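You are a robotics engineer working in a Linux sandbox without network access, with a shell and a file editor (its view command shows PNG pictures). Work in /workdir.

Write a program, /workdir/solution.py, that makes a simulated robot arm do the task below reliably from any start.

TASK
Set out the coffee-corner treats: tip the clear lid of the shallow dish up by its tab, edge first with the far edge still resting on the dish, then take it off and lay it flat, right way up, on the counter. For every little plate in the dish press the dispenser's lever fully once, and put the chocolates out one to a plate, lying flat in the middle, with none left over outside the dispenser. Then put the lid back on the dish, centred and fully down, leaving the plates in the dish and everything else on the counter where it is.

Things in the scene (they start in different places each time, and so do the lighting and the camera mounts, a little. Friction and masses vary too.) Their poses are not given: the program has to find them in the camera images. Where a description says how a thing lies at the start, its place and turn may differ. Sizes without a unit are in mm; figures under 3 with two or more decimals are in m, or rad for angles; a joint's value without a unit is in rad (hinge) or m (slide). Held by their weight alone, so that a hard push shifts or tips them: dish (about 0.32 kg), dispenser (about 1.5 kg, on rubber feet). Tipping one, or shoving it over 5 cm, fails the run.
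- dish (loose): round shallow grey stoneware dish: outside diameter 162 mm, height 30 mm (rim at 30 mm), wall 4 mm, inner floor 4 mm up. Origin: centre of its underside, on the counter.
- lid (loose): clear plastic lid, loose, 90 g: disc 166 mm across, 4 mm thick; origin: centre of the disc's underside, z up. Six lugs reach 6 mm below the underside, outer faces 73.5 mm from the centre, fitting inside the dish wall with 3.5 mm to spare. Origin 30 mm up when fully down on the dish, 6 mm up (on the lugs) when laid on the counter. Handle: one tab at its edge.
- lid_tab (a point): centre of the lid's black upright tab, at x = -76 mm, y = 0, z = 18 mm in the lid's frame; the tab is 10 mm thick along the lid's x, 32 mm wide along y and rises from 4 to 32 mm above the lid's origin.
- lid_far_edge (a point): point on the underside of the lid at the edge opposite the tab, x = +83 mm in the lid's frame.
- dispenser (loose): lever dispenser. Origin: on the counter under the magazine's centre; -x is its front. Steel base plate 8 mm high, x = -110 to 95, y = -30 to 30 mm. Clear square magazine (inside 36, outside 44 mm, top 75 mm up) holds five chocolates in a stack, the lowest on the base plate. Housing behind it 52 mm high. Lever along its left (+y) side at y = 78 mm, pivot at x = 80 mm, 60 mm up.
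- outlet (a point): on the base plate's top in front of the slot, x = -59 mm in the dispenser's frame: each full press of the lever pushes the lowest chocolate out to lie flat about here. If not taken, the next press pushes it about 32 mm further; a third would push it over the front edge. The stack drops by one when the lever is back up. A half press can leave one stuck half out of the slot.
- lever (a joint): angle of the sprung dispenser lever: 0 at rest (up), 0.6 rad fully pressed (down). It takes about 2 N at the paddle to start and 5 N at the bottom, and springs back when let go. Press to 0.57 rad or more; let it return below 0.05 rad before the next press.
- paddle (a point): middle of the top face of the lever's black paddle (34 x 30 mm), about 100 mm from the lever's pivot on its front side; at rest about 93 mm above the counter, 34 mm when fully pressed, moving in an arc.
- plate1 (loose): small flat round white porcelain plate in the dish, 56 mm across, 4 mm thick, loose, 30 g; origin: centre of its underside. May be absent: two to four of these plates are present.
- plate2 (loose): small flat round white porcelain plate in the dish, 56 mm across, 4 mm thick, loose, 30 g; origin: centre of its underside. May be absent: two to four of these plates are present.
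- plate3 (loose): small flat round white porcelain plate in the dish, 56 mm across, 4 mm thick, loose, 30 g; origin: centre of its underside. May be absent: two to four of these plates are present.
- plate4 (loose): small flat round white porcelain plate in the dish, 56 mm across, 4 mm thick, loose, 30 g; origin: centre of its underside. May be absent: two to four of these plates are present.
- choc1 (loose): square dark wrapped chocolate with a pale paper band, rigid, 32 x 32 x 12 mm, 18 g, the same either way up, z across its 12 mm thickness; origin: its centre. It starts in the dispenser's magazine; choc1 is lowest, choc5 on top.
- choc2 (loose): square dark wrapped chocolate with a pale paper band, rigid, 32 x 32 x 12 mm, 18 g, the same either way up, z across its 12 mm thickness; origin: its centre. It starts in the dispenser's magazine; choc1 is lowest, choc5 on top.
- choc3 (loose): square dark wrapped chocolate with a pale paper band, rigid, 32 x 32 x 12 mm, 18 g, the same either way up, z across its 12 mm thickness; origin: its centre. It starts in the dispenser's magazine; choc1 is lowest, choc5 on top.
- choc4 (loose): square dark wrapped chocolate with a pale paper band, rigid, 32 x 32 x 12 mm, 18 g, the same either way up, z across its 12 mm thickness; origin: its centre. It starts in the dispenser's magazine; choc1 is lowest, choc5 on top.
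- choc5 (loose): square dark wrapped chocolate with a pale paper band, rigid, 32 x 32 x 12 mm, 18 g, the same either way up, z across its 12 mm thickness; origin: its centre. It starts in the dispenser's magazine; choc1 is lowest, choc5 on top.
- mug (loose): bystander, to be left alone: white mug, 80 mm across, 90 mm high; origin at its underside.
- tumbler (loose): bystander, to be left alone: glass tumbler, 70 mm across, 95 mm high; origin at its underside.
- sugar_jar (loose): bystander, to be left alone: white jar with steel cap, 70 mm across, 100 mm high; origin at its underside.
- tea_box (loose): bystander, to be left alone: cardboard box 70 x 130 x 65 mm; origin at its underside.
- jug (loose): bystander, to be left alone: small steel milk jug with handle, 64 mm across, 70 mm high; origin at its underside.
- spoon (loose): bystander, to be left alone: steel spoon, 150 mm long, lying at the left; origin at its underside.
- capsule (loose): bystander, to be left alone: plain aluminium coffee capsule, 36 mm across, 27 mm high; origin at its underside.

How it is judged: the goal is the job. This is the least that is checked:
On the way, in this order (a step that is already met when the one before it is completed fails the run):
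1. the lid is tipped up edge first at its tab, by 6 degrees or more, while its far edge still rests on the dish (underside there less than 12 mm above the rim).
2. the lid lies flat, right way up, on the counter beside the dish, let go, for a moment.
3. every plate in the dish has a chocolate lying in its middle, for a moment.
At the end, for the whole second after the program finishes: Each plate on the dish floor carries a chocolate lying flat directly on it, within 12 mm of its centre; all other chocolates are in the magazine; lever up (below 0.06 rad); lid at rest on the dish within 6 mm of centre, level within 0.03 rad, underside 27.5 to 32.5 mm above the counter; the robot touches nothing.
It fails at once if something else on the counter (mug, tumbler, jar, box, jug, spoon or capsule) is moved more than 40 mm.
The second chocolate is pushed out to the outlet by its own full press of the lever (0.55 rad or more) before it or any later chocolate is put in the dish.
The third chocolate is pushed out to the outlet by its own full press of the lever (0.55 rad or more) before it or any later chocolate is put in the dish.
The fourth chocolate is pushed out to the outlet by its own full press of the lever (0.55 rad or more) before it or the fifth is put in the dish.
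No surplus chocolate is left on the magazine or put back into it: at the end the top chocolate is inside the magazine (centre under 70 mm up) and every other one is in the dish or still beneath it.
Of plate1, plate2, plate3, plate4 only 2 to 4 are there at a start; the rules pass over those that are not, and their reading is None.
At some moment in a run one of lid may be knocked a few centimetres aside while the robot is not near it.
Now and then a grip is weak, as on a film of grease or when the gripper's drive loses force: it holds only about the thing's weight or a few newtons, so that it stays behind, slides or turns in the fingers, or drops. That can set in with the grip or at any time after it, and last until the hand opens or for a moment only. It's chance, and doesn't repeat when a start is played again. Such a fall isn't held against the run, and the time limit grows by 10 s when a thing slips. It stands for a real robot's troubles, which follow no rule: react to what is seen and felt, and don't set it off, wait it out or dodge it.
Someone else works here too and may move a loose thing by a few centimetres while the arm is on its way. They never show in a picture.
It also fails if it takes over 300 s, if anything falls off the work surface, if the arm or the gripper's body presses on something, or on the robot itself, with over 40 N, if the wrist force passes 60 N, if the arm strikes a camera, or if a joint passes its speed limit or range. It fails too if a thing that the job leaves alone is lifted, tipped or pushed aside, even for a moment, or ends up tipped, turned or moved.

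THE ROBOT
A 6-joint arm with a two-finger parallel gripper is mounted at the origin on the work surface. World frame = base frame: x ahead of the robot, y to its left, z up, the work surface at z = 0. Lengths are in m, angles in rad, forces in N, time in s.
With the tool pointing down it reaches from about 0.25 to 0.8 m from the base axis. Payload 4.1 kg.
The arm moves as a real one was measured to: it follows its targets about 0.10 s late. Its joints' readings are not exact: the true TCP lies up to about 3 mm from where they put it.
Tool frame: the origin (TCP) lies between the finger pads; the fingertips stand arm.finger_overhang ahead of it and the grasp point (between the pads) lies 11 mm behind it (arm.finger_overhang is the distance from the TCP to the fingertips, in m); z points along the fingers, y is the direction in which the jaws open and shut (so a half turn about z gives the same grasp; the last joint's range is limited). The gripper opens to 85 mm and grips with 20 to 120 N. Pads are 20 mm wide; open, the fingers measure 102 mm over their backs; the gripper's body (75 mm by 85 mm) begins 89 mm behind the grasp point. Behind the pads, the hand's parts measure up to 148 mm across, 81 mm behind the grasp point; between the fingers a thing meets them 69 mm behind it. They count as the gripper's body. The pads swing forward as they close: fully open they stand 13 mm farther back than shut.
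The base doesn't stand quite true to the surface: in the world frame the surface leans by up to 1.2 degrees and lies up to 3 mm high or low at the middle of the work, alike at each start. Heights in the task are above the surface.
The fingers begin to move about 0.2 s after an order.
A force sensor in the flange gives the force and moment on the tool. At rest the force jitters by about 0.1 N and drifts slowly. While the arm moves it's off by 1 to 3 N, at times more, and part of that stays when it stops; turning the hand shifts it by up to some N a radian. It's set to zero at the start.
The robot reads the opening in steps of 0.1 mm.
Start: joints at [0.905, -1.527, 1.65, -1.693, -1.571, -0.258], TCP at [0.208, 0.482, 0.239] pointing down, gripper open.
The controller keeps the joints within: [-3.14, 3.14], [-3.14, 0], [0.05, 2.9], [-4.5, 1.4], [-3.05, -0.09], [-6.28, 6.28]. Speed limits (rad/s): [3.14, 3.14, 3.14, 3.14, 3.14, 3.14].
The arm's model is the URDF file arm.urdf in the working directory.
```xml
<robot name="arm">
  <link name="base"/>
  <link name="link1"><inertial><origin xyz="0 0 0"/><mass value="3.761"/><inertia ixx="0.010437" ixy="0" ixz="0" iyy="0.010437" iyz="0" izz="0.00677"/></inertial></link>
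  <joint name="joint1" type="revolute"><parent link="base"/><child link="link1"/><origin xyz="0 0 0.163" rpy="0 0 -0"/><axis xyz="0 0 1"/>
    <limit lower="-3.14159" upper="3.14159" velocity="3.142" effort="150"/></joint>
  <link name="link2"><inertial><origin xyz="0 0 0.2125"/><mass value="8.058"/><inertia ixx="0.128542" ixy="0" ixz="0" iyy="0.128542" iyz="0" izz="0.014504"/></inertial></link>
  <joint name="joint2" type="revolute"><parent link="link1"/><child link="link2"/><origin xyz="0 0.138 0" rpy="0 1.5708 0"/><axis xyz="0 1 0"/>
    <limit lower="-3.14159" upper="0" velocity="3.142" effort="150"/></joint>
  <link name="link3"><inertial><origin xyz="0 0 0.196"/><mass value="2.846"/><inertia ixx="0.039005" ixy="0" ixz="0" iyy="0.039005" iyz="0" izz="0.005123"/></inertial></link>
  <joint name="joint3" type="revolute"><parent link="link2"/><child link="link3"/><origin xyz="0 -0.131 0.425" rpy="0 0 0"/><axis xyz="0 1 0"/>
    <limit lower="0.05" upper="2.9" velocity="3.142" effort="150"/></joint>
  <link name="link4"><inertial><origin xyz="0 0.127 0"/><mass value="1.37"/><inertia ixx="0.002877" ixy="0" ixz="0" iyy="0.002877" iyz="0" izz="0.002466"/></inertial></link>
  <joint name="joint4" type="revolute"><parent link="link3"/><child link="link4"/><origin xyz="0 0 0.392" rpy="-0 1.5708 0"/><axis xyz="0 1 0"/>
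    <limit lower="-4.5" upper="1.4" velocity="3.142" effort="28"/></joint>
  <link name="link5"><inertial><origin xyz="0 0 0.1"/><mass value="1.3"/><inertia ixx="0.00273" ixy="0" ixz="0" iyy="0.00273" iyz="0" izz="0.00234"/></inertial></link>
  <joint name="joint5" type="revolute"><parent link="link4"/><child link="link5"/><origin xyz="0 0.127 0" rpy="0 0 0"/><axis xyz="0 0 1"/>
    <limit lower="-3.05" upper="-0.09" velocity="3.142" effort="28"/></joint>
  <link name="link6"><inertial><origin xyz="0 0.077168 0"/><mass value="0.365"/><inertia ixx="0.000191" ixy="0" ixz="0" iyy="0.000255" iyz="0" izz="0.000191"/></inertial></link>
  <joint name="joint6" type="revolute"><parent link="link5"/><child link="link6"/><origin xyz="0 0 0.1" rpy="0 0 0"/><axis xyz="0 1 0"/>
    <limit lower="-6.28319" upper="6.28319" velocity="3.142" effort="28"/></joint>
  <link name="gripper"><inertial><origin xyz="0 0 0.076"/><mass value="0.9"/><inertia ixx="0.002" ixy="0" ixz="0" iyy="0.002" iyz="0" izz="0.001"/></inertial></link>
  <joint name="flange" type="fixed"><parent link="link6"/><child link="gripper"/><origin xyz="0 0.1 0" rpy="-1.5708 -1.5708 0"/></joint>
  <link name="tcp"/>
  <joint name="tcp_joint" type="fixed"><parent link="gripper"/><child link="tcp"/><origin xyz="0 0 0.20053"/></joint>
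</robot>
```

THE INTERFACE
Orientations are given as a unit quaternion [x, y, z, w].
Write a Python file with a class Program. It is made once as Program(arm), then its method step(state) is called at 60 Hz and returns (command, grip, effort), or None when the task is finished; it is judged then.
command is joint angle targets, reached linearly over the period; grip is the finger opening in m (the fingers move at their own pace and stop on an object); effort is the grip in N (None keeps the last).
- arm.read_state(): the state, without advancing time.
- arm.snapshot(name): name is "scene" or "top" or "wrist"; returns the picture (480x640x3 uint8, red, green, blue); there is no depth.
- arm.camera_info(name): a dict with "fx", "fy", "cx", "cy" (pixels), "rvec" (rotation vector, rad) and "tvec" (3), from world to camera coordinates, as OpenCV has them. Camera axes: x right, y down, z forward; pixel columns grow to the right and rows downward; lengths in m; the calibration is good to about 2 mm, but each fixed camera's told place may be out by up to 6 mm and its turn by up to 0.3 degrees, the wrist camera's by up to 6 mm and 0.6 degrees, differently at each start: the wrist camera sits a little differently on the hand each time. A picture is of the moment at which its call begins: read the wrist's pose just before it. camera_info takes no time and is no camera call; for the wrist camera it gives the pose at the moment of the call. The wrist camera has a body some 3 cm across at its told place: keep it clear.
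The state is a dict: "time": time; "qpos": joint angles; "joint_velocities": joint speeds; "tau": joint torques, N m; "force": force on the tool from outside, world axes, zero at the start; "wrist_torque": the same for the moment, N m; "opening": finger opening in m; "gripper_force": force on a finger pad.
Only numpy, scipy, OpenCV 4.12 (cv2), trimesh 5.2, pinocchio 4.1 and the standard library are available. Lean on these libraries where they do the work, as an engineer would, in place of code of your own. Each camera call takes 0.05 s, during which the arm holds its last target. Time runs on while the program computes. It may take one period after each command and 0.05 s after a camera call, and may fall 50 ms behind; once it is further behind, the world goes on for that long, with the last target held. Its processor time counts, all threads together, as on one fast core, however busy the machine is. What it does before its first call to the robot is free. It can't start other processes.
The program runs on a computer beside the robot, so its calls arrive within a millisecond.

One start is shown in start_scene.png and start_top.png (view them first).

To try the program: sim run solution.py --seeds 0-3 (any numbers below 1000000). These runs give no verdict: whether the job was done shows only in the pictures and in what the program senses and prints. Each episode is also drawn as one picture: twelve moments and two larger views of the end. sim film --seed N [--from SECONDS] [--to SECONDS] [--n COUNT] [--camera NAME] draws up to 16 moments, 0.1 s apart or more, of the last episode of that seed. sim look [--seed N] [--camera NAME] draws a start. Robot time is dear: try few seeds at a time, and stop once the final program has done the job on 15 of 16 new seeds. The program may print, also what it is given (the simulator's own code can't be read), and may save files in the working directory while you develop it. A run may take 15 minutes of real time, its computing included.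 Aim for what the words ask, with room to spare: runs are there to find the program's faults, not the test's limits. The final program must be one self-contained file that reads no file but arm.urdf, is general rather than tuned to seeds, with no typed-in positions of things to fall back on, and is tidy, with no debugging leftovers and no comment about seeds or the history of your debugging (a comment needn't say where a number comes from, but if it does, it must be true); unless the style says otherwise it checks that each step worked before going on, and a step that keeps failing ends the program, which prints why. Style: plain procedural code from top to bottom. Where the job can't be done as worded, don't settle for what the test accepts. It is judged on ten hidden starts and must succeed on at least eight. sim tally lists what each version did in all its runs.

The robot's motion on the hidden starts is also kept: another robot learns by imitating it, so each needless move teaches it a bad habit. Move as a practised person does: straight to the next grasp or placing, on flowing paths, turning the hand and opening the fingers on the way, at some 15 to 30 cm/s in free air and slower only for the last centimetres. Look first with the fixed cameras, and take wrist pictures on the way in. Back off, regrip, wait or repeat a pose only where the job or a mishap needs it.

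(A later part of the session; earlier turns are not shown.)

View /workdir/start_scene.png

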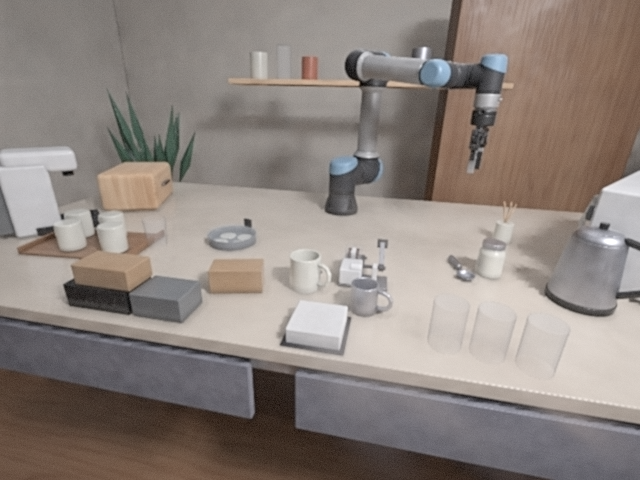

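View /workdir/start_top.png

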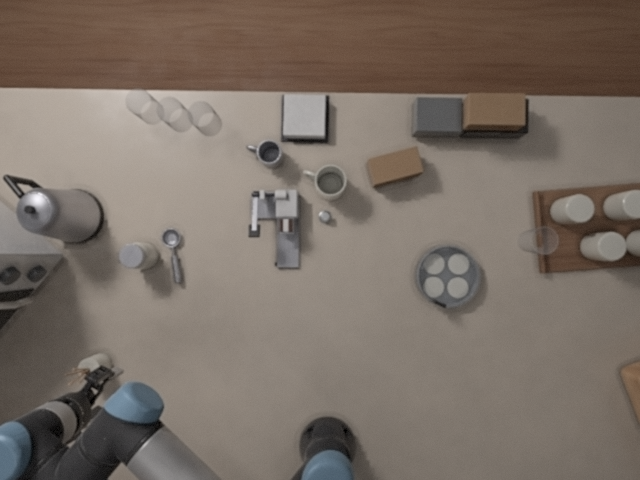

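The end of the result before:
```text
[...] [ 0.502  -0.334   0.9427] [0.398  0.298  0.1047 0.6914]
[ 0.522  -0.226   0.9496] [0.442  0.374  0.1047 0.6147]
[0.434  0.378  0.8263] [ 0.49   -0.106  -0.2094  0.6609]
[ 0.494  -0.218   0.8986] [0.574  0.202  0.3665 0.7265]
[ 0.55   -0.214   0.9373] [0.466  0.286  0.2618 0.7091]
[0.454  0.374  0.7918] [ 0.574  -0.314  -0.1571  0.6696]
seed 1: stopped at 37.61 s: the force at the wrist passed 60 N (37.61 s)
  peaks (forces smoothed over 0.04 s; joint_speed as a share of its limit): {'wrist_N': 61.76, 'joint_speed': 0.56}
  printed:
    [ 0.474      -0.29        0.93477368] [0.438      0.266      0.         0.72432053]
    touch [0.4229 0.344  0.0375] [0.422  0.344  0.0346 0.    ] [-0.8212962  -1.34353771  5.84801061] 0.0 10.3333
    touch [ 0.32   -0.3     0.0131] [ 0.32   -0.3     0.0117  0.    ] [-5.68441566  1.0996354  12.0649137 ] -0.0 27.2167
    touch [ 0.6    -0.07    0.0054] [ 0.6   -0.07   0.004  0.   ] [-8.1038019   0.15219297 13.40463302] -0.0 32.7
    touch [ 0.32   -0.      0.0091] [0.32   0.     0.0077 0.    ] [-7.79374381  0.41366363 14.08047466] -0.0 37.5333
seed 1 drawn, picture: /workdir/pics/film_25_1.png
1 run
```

```bash
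cd /workdir; python3 - <<'E'
s=open('dev/probe1.py').read()
s=s.replace("        yield from s.wait(.25)\n","        if back: s.v[2]=fk(s.st['qpos'])[2,3]+.001\n        yield from s.wait(.25)\n")
s=s.replace("lim=6,sp=.015","lim=3,sp=.005,back=True")
s=s.replace("yield from s.touch(.035,9,.025);","yield from s.touch(.044,9,.04,False);yield from s.touch(.02,6,.005,False);")
s=s.replace("        s.grip=0\n        for p in","        s.grip=0;pickle.dump((s.log,s.pics),open('/workdir/data/p1.pkl','wb'))\n        for p in")
s=s[:s.index("        for p in ([")]+'''        for p in ([.6,-.07],[.32,0.0],[.30,.28]):
            h=.0091-.0133*p[1]-.0165*(p[0]-.32)
            yield from s.go(p+[.1,0]);yield from s.go(p+[h+.005,0]);yield from s.touch(-.01)
            if p[1]==0:
                for g,dz in ((.032,0),(.06,.002),(.085,.009)):
                    yield from s.go(p+[h+.002,0]);s.grip=g;yield from s.wait(.6);yield from s.go(p+[h+.002-dz,0]);yield from s.touch(-.025)
                yield from s.go(p+[.03,0]);s.grip=0
            yield from s.go(p+[.1,0])
'''
open('dev/probe1.py','w').write(s)
E
sim run dev/probe1.py --seeds 1; cd dev; python3 -c "
from common import *
log,pics=pickle.load(open('../data/p1.pkl','rb'))
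for i,p in enumerate(pics): print(i,p[0],p[1],p[4]['time'],p[4]['opening'])
save('m.png',mosaic([pics[i][2] for i in (2,3,9,10,13,14,15,16,17)],3))
save('m2.png',mosaic([pics[i][2] for i in (18,20,21,4,6,8)],3))
"
```

View /workdir/pics/m.png

View /workdir/pics/m2.png

```text
seed 1: ran (49.08 s)
  peaks (forces smoothed over 0.04 s; joint_speed as a share of its limit): {'wrist_N': 13.6, 'joint_speed': 0.56}; upsets: ['lid knocked at 42.6 s']
  printed:
    [ 0.474      -0.29        0.93477368] [0.438      0.266      0.         0.72432053]
    touch [0.4223 0.344  0.0473] [0.422  0.344  0.0433 0.    ] [-3.87179813 -1.89582042  4.81317402] 0.0 8.6833
    touch [0.423  0.3441 0.0353] [0.422 0.344 0.034 0.   ] [-1.95497998 -2.25673611 11.10442206] 0.0 11.0
    touch [ 0.6    -0.07    0.0055] [ 0.6   -0.07   0.005  0.   ] [-5.73548141 -0.04396221  4.39118002] -0.0 28.8
    touch [ 0.32   -0.      0.0093] [0.32   0.     0.0088 0.    ] [-6.93129685  0.25892963  7.19874998] -0.0 33.2333
    touch [ 0.32   -0.      0.0089] [0.32   0.     0.0084 0.    ] [-6.17783432  0.04475366  5.21762472] 0.032010000000000004 35.8167
    touch [ 0.32   -0.      0.0047] [0.32   0.     0.0043 0.    ] [-4.50483236  0.18338409  3.23528384] 0.05995 38.8333
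    touch [ 0.32  -0.    -0.003] [ 0.32    0.     -0.0035  0.    ] [-5.07028797  0.29954578  4.14257758] 0.08503000000000001 42.0
    touch [0.3    0.28   0.0052] [0.3    0.28   0.0047 0.    ] [-5.55178526 -0.67353901  4.85762752] 0.0 46.95
seed 1 drawn, picture: /workdir/pics/film_26_1.png
1 run
0 start top 0.0 0.08536
1 start wrist 0.05 0.08536
2 moving wrist 1.2667 0.08503000000000001
3 disp wrist 2.1167 0.08503000000000001
4 fing wrist 2.7667 0.05995
5 fing wrist 3.4167 0.04499
6 fing wrist 4.0667 0.03003
7 fing wrist 4.7167 0.014960000000000001
8 fing wrist 5.3667 0.0
9 disp wrist 6.2667 0.0
10 pressed wrist 11.25 0.0
11 pressed top 11.3 0.0
12 pressed scene 11.35 0.0
13 disp wrist 12.8333 0.05995
14 disp wrist 13.6833 0.05995
15 disp wrist 16.3167 0.0
16 disp wrist 18.4 0.0
17 moving wrist 20.8833 0.04004
18 dish wrist 22.2833 0.04004
19 dish top 22.3333 0.04004
20 dish wrist 23.1833 0.04004
21 dish wrist 25.2667 0.04004
```

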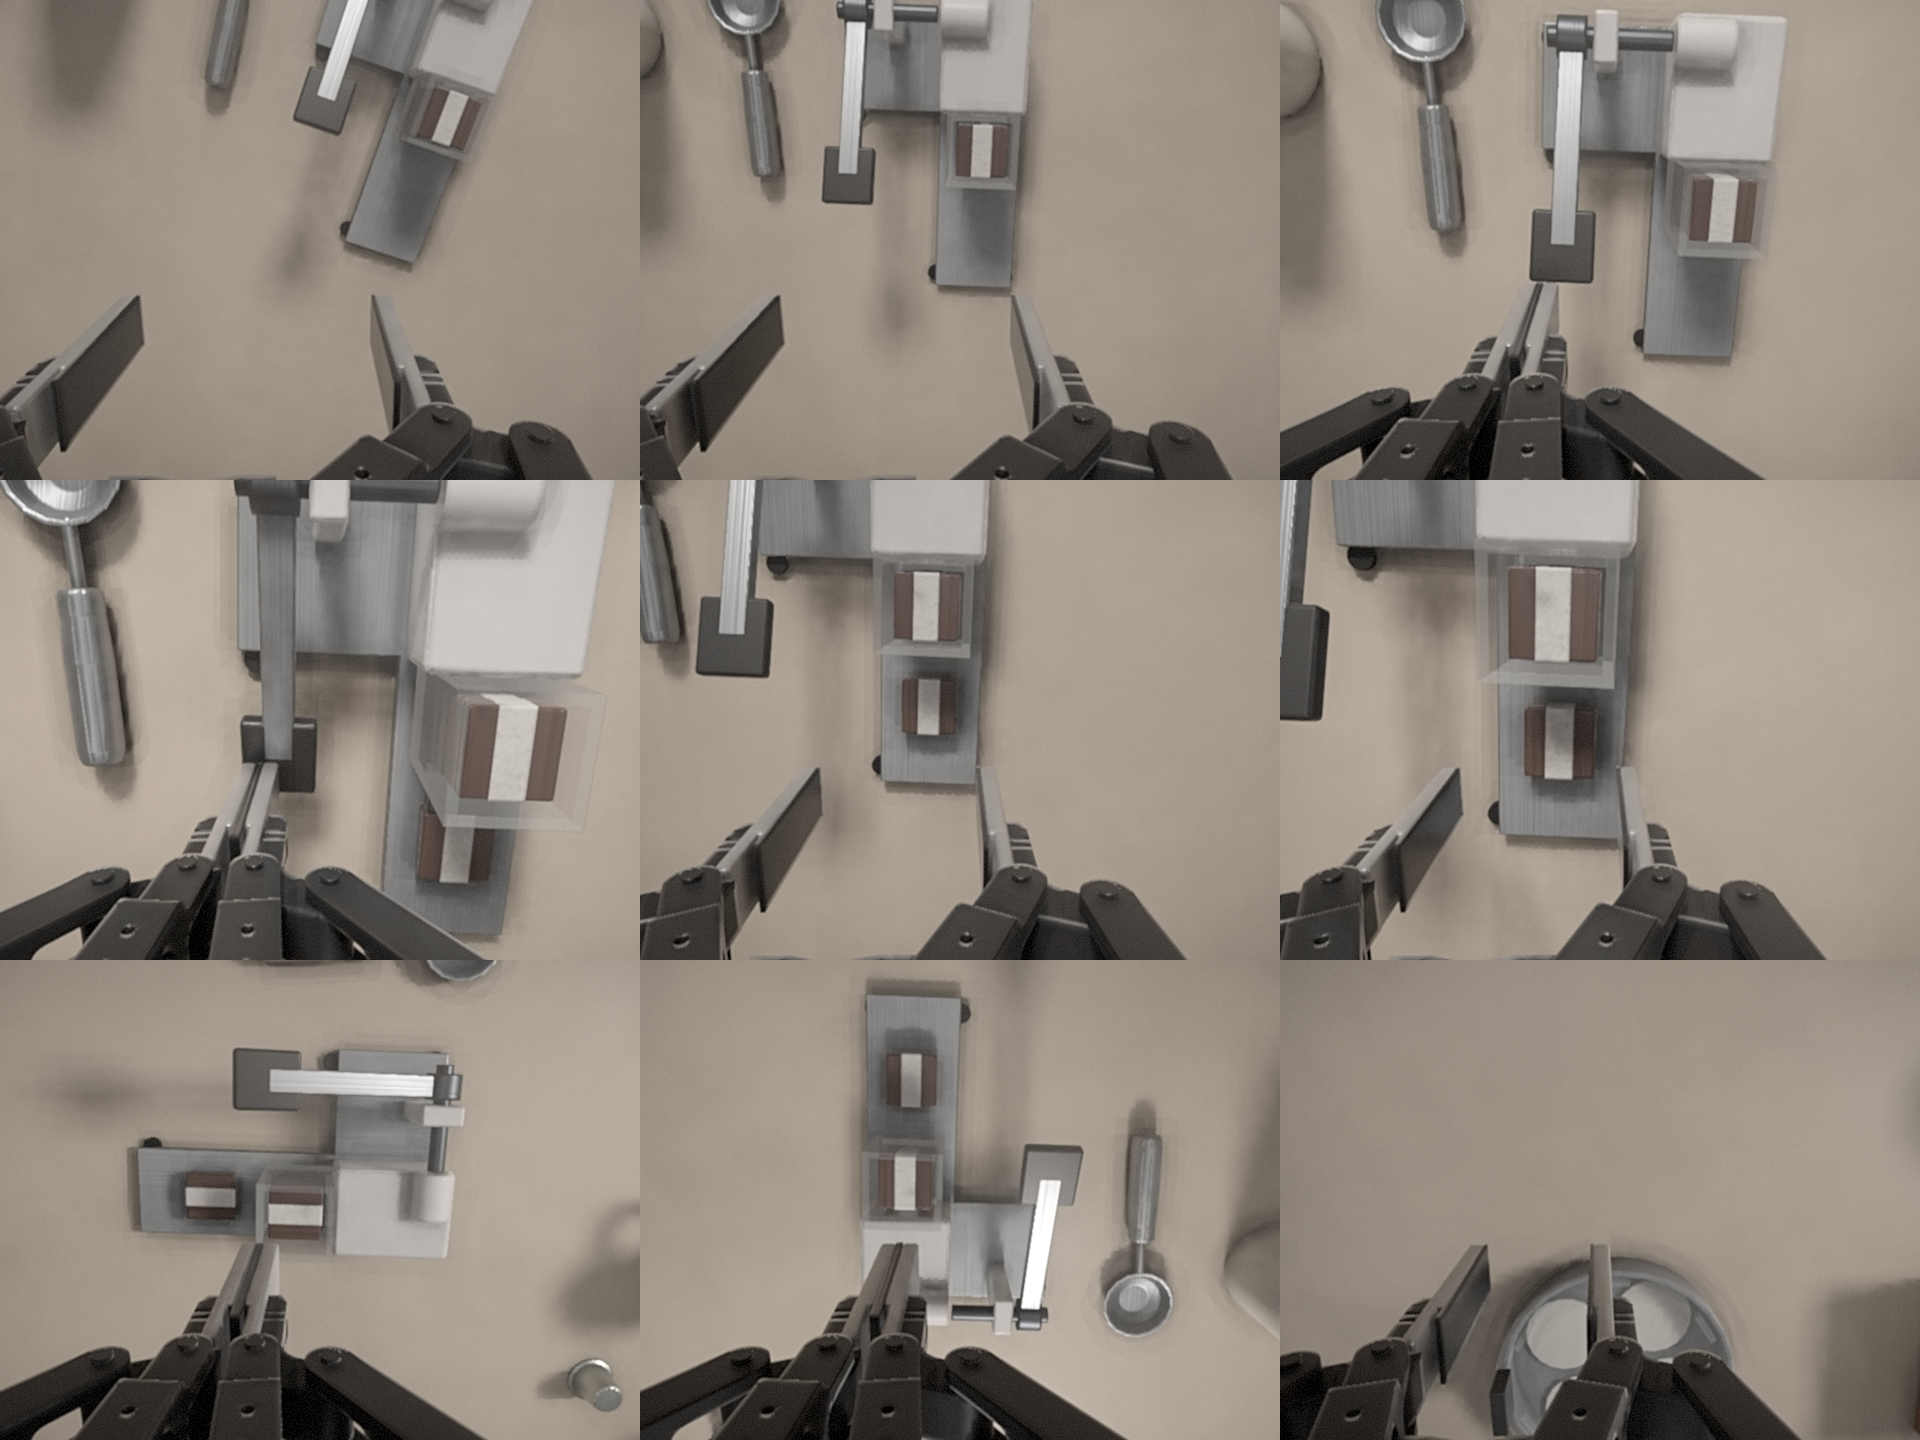

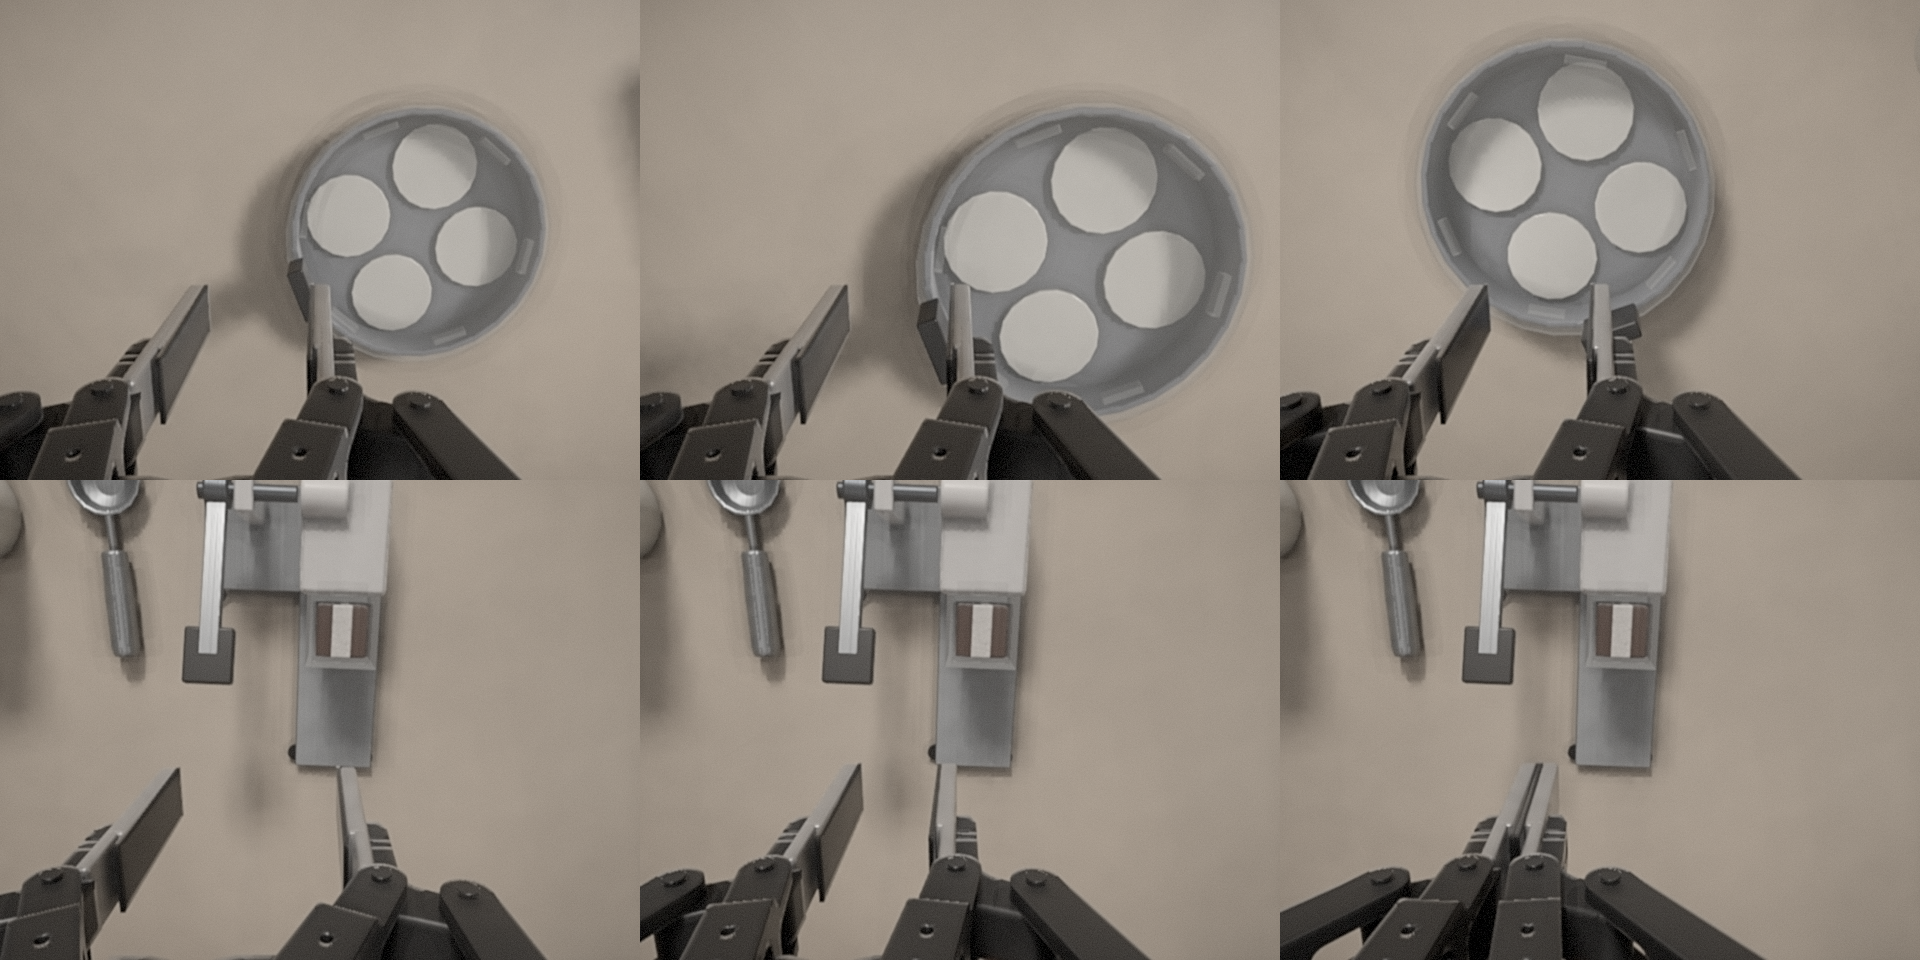

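```bash
cd /workdir; sim film --seed 1 --from 42.3 --to 43.5 --n 6 --camera top; cd dev; python3 -c "
from common import *
from base import fk
log,pics=pickle.load(open('../data/p1.pkl','rb'))
for st,v,g in log[::4]:
  if 6.2<st['time']<12.5: print(round(st['time'],2),v[2].round(4),fk(st['qpos'])[:3,3],st['force'].round(1),st['wrist_torque'].round(2))
for st,v,g in log:
  if 2.1<st['time']<2.7 or 11.3<st['time']<13.2: print(round(st['time'],2),g,st['opening'],end=' | ')
"
```

```text
picture: /workdir/pics/part_0_1.png
6.25 0.13 [0.422 0.344 0.13 ] [-4.4  0.1  0.3] [-0.01  0.03 -0.02]
6.37 0.13 [0.422 0.344 0.13 ] [-4.6 -0.3 -0. ] [-0.    0.02 -0.02]
6.43 0.13 [0.422 0.344 0.13 ] [-4.2  0.3  0.3] [-0.01  0.02 -0.02]
6.5 0.13 [0.422 0.344 0.13 ] [-4.5 -0.1  0.2] [-0.01  0.02 -0.02]
6.57 0.1273 [0.422  0.344  0.1299] [-4.4  0.1  0.5] [-0.01  0.02 -0.02]
6.63 0.1247 [0.4221 0.3441 0.1286] [-4.  -0.   0.6] [-0.    0.   -0.02]
6.7 0.122 [0.4221 0.344  0.1263] [-4.9 -0.6  0.6] [-0.01  0.02 -0.03]
6.77 0.1193 [0.422  0.344  0.1236] [-4.3 -0.4  0.6] [-0.01  0.02 -0.03]
6.83 0.1167 [0.422 0.344 0.121] [-4.3  0.4 -0.3] [-0.    0.02 -0.02]
6.9 0.114 [0.422  0.344  0.1183] [-4.2  0.  -0.1] [-0.01  0.02 -0.03]
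6.97 0.1113 [0.422  0.344  0.1156] [-4.   0.2  0.9] [-0.    0.01 -0.01]
7.03 0.1087 [0.422 0.344 0.113] [-3.7 -0.1  0. ] [ 0.    0.01 -0.02]
7.1 0.106 [0.422  0.344  0.1103] [-4.5 -0.2  0.3] [-0.    0.02 -0.03]
7.17 0.1033 [0.422  0.344  0.1076] [-4.6  0.2 -0. ] [ 0.    0.02 -0.02]
7.23 0.1007 [0.422 0.344 0.105] [-4.2 -0.4  0.1] [-0.01  0.02 -0.02]
7.3 0.098 [0.422  0.344  0.1023] [-4.5 -0.5 -0.2] [-0.01  0.02 -0.02]
7.37 0.0953 [0.422  0.344  0.0997] [-7.7 -0.5  3.9] [-0.07  0.97 -0.02]
7.43 0.0927 [0.4218 0.3441 0.097 ] [-7.3  0.   3.4] [-0.04  0.97 -0.03]
7.5 0.09 [0.4218 0.3441 0.0944] [-7.5  0.2  3.7] [-0.02  0.96 -0.02]
7.57 0.0873 [0.4218 0.3441 0.0917] [-8.1 -0.   3.4] [-0.01  1.06 -0.02]
7.63 0.0847 [0.4217 0.3441 0.089 ] [-7.6  0.   3.6] [-0.02  1.16 -0.03]
7.7 0.082 [0.4217 0.3441 0.0864] [-7.6 -0.3  3.9] [-0.    1.16 -0.03]
7.77 0.0793 [0.4217 0.3441 0.0837] [-7.7 -0.2  4.5] [-0.01  1.15 -0.02]
7.83 0.0767 [0.4217 0.3441 0.081 ] [-8.2  0.1  4. ] [-0.02  1.17 -0.03]
7.9 0.074 [0.4217 0.3441 0.0784] [-7.9 -0.2  3.8] [-0.02  1.16 -0.03]
7.97 0.0713 [0.4217 0.3441 0.0757] [-7.1 -0.4  4. ] [-0.03  1.16 -0.03]
8.03 0.0687 [0.4217 0.3441 0.073 ] [-7.9 -0.1  4. ] [-0.05  1.18 -0.03]
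8.1 0.066 [0.4217 0.3441 0.0704] [-8.2 -0.1  4.1] [-0.05  1.17 -0.04]
8.17 0.0633 [0.4217 0.3441 0.0677] [-7.6 -0.1  3.7] [-0.08  1.18 -0.03]
8.23 0.0607 [0.4217 0.3441 0.065 ] [-8.4  0.3  3.6] [-0.14  1.28 -0.03]
8.3 0.058 [0.4217 0.3441 0.0624] [-8.7 -0.7  4.8] [-0.2   1.28 -0.04]
8.37 0.0553 [0.4217 0.3441 0.0597] [-8.8 -1.1  4.9] [-0.26  1.22 -0.04]
8.43 0.0527 [0.4218 0.344  0.0571] [-7.8 -0.6  4.2] [-0.32  1.11 -0.04]
8.5 0.05 [0.4219 0.344  0.0544] [-6.7 -1.2  4.5] [-0.37  0.85 -0.04]
8.57 0.0473 [0.422  0.344  0.0518] [-6.4 -1.5  4.4] [-0.45  0.56 -0.04]
8.63 0.0447 [0.4221 0.344  0.0492] [-5.3 -1.3  5.1] [-0.52  0.18 -0.04]
8.7 0.0433 [0.4223 0.3439 0.0467] [-3.7 -2.   5. ] [-0.6  -0.26 -0.05]
8.77 0.0433 [0.4225 0.3439 0.0446] [-1.6 -1.6  4.8] [-0.5  -0.7  -0.03]
8.83 0.0433 [0.4226 0.3439 0.044 ] [-2.3 -1.5  5.3] [-0.55 -0.69 -0.03]
8.9 0.0433 [0.4226 0.3439 0.0438] [-2.3 -1.6  5.5] [-0.58 -0.65 -0.03]
8.97 0.0433 [0.4226 0.3439 0.0438] [-2.4 -1.8  5.3] [-0.59 -0.62 -0.03]
9.03 0.0433 [0.4226 0.3439 0.0438] [-2.2 -2.   5.1] [-0.6  -0.62 -0.03]
9.1 0.0433 [0.4226 0.3439 0.0438] [-2.7 -1.6  5.1] [-0.59 -0.61 -0.04]
9.17 0.0431 [0.4226 0.3439 0.0438] [-2.8 -2.   5.1] [-0.6  -0.61 -0.04]
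9.23 0.0428 [0.4226 0.3439 0.0437] [-2.4 -1.5  5.4] [-0.62 -0.63 -0.03]
9.3 0.0424 [0.4226 0.3439 0.0434] [-2.2 -1.5  5.4] [-0.62 -0.7  -0.03]
9.37 0.0421 [0.4226 0.3439 0.0431] [-2.  -1.8  5.4] [-0.61 -0.73 -0.03]
9.43 0.0418 [0.4227 0.3439 0.0428] [-1.8 -1.6  5.2] [-0.6  -0.78 -0.03]
9.5 0.0414 [0.4227 0.3439 0.0425] [-1.8 -1.6  5.2] [-0.59 -0.78 -0.03]
9.57 0.0411 [0.4227 0.3439 0.0422] [-1.4 -1.9  5.6] [-0.6  -0.88 -0.02]
9.63 0.0408 [0.4227 0.3439 0.0419] [-1.3 -1.5  5.4] [-0.59 -0.9  -0.03]
9.7 0.0404 [0.4228 0.3439 0.0415] [-1.2 -1.6  5.8] [-0.58 -0.95 -0.03]
9.77 0.0401 [0.4228 0.3439 0.0412] [-1.1 -1.6  6.1] [-0.57 -0.98 -0.04]
9.83 0.0398 [0.4228 0.3439 0.0409] [-1.2 -1.7  5.8] [-0.57 -1.01 -0.03]
9.9 0.0394 [0.4228 0.3439 0.0406] [-1.6 -1.7  5.7] [-0.53 -0.97 -0.03]
9.97 0.0391 [0.4228 0.344  0.0402] [-1.5 -1.8  5.4] [-0.53 -0.99 -0.03]
10.03 0.0388 [0.4228 0.344  0.0399] [-1.4 -1.6  5.6] [-0.5  -0.97 -0.04]
10.1 0.0384 [0.4228 0.344  0.0396] [-1.3 -1.5  5.5] [-0.49 -1.   -0.03]
10.17 0.0381 [0.4228 0.344  0.0392] [-1.1 -1.5  6.2] [-0.47 -1.02 -0.03]
10.23 0.0378 [0.4228 0.344  0.0389] [-1.2 -1.7  5.9] [-0.45 -0.98 -0.03]
10.3 0.0374 [0.4228 0.344  0.0386] [-0.8 -1.6  5.7] [-0.45 -1.06 -0.03]
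10.37 0.0371 [0.4228 0.344  0.0383] [-1.  -1.5  5.7] [-0.42 -1.03 -0.02]
10.43 0.0368 [0.4228 0.344  0.0379] [-1.1 -1.3  6.3] [-0.38 -0.95 -0.03]
10.5 0.0364 [0.4228 0.344  0.0376] [-0.9 -1.2  6.1] [-0.38 -1.01 -0.02]
10.57 0.0361 [0.4228 0.344  0.0373] [-1.1 -1.   5.7] [-0.37 -0.96 -0.03]
10.63 0.0358 [0.4228 0.344  0.0369] [-0.6 -1.1  5.7] [-0.37 -1.04 -0.02]
10.7 0.0354 [0.4228 0.344  0.0366] [-0.7 -1.1  6.1] [-0.36 -1.05 -0.02]
10.77 0.0351 [0.4228 0.344  0.0363] [-1.  -1.2  5.8] [-0.32 -0.95 -0.03]
10.83 0.0348 [0.4228 0.344  0.036 ] [-0.7 -1.2  5.7] [-0.33 -1.01 -0.02]
10.9 0.0344 [0.4229 0.344  0.0357] [-0.7 -1.3  8.1] [-0.42 -0.97 -0.03]
10.97 0.0341 [0.423  0.3441 0.0355] [-1.6 -1.6 10.2] [-0.55 -0.78 -0.03]
11.03 0.034 [0.423  0.3441 0.0353] [-2.2 -1.9 12.4] [-0.68 -0.58 -0.03]
11.1 0.034 [0.4231 0.3441 0.0351] [-2.7 -2.4 13.5] [-0.76 -0.45 -0.04]
11.17 0.034 [0.4231 0.3441 0.0351] [-2.5 -2.7 13.6] [-0.79 -0.41 -0.03]
11.23 0.034 [0.4231 0.3441 0.0351] [-2.9 -2.6 13.6] [-0.8  -0.39 -0.04]
11.45 0.0352 [0.4231 0.3441 0.0351] [-2.7 -2.4 13.4] [-0.8  -0.41 -0.04]
11.52 0.0419 [0.4229 0.3441 0.0356] [-1.1 -1.6  7.4] [-0.47 -0.82 -0.03]
11.58 0.0555 [0.4223 0.344  0.0389] [-3.   0.9  1.3] [ 0.2  -0.28 -0.01]
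11.65 0.0743 [0.4216 0.3439 0.048 ] [-5.8 -0.3 -1.2] [ 0.15  0.46 -0.02]
11.72 0.0947 [0.4217 0.3439 0.0633] [-4.  -1.  -1.1] [-0.    0.02 -0.02]
11.78 0.1125 [0.422  0.344  0.0822] [-3.5  0.  -0.5] [-0.01  0.02 -0.02]
11.85 0.1244 [0.4223 0.3442 0.1012] [-4.8 -0.1  1.9] [-0.01  0.02 -0.02]
11.92 0.1295 [0.4225 0.3443 0.1164] [-4.3  0.4  1.8] [-0.01  0.03 -0.01]
11.98 0.13 [0.4225 0.3443 0.1256] [-3.9 -0.8  1.3] [-0.    0.03 -0.02]
12.05 0.1297 [0.4224 0.3441 0.1292] [-4.  -0.2  0.7] [ 0.02  0.   -0.03]
12.12 0.1287 [0.4215 0.3429 0.1297] [-3.4  1.2 -0. ] [ 0.15 -0.04 -0.02]
12.18 0.1269 [0.4188 0.338  0.1292] [-3.4  1.9  0.4] [ 0.22 -0.11 -0.03]
12.25 0.1247 [0.4131 0.3275 0.1279] [-3.3  1.8  0.3] [ 0.18 -0.08 -0.03]
12.32 0.1226 [0.4049 0.3126 0.126 ] [-3.6  0.2 -0.7] [ 0.07 -0.01 -0.02]
12.38 0.121 [0.3958 0.2961 0.1239] [-3.8 -0.6 -0.6] [-0.08  0.05 -0.01]
12.45 0.1201 [0.3878 0.2817 0.1221] [-4.5 -1.   0.3] [-0.19  0.13 -0.02]
2.12 0.06 0.08503000000000001 | 2.18 0.06 0.08503000000000001 | 2.2 0.06 0.08503000000000001 | 2.22 0.06 0.08503000000000001 | 2.23 0.06 0.08503000000000001 | 2.25 0.06 0.08503000000000001 | 2.27 0.06 0.08503000000000001 | 2.28 0.06 0.08503000000000001 | 2.3 0.06 0.08503000000000001 | 2.32 0.06 0.08503000000000001 | 2.33 0.06 0.08503000000000001 | 2.35 0.06 0.08503000000000001 | 2.37 0.06 0.08503000000000001 | 2.38 0.06 0.08360000000000001 | 2.4 0.06 0.0814 | 2.42 0.06 0.07909000000000001 | 2.43 0.06 0.07656 | 2.45 0.06 0.07414 | 2.47 0.06 0.07161000000000001 | 2.48 0.06 0.06908 | 2.5 0.06 0.06655 | 2.52 0.06 0.06413 | 2.53 0.06 0.0616 | 2.55 0.06 0.060500000000000005 | 2.57 0.06 0.06017 | 2.58 0.06 0.06006 | 2.6 0.06 0.06006 | 2.62 0.06 0.05995 | 2.63 0.06 0.05995 | 2.65 0.06 0.05995 | 2.67 0.06 0.05995 | 2.68 0.06 0.05995 | 11.42 0 0.0 | 11.43 0 0.0 | 11.45 0 0.0 | 11.47 0 0.0 | 11.48 0 0.0 | 11.5 0 0.0 | 11.52 0 0.0 | 11.53 0 -0.0 | 11.55 0 -0.0 | 11.57 0 -0.0 | 11.58 0 -0.0 | 11.6 0 -0.0 | 11.62 0 -0.0 | 11.63 0 -0.0 | 11.65 0 -0.0 | 11.67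 0 -0.0 | 11.68 0 -0.0 | 11.7 0 -0.0 | 11.72 0 0.0 | 11.73 0 0.0 | 11.75 0 0.0 | 11.77 0 0.0 | 11.78 0 0.0 | 11.8 0 0.0 | 11.82 0 0.0 | 11.83 0 0.0 | 11.85 0 0.0 | 11.87 0 0.0 | 11.88 0 0.0 | 11.9 0 0.0 | 11.92 0 0.0 | 11.93 0 0.0 | 11.95 0 0.0 | 11.97 0 0.0 | 11.98 0.06 0.0 | 12.0 0.06 0.0 | 12.02 0.06 0.0 | 12.03 0.06 0.0 | 12.05 0.06 0.0 | 12.07 0.06 0.0 | 12.08 0.06 0.0 | 12.1 0.06 0.0 | 12.12 0.06 0.0 | 12.13 0.06 0.0 | 12.15 0.06 0.0 | 12.17 0.06 0.0 | 12.18 0.06 0.0 | 12.2 0.06 0.00143 | 12.22 0.06 0.00352 | 12.23 0.06 0.00594 | 12.25 0.06 0.00847 | 12.27 0.06 0.01089 | 12.28 0.06 0.01342 | 12.3 0.06 0.01595 | 12.32 0.06 0.01837 | 12.33 0.06 0.020900000000000002 | 12.35 0.06 0.02343 | 12.37 0.06 0.02596 | 12.38 0.06 0.028380000000000002 | 12.4 0.06 0.03091 | 12.42 0.06 0.033440000000000004 | 12.43 0.06 0.03586 | 12.45 0.06 0.03839 | 12.47 0.06 0.04092 | 12.48 0.06 0.04345 | 12.5 0.06 0.04587 | 12.52 0.06 0.0484 | 12.53 0.06 0.05093 | 12.55 0.06 0.05346 | 12.57 0.06 0.05588 | 12.58 0.06 0.058410000000000004 | 12.6 0.06 0.05951 | 12.62 0.06 0.059840000000000004 | 12.63 0.06 0.05995 | 12.65 0.06 0.05995 | 12.67 0.06 0.05995 | 12.68 0.06 0.05995 | 12.7 0.06 0.05995 | 12.72 0.06 0.05995 | 12.73 0.06 0.05995 | 12.75 0.06 0.05995 | 12.77 0.06 0.05995 | 12.78 0.06 0.05995 | 12.8 0.06 0.05995 | 12.82 0.06 0.05995 | 12.83 0.06 0.05995 | 12.9 0.06 0.05995 | 12.92 0.06 0.05995 | 12.93 0.06 0.05995 | 12.95 0.06 0.05995 | 12.97 0.06 0.05995 | 12.98 0.06 0.05995 | 13.0 0.06 0.05995 | 13.02 0.06 0.05995 | 13.03 0.06 0.05995 | 13.05 0.06 0.05995 | 13.07 0.06 0.05995 | 13.08 0.06 0.05995 | 13.1 0.06 0.05995 | 13.12 0.06 0.05995 | 13.13 0.06 0.05995 | 13.15 0.06 0.05995 | 13.17 0.06 0.05995 | 13.18 0.06 0.05995 |
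```

View /workdir/pics/part_0_1.png

View /workdir/pics/film_26_1.png

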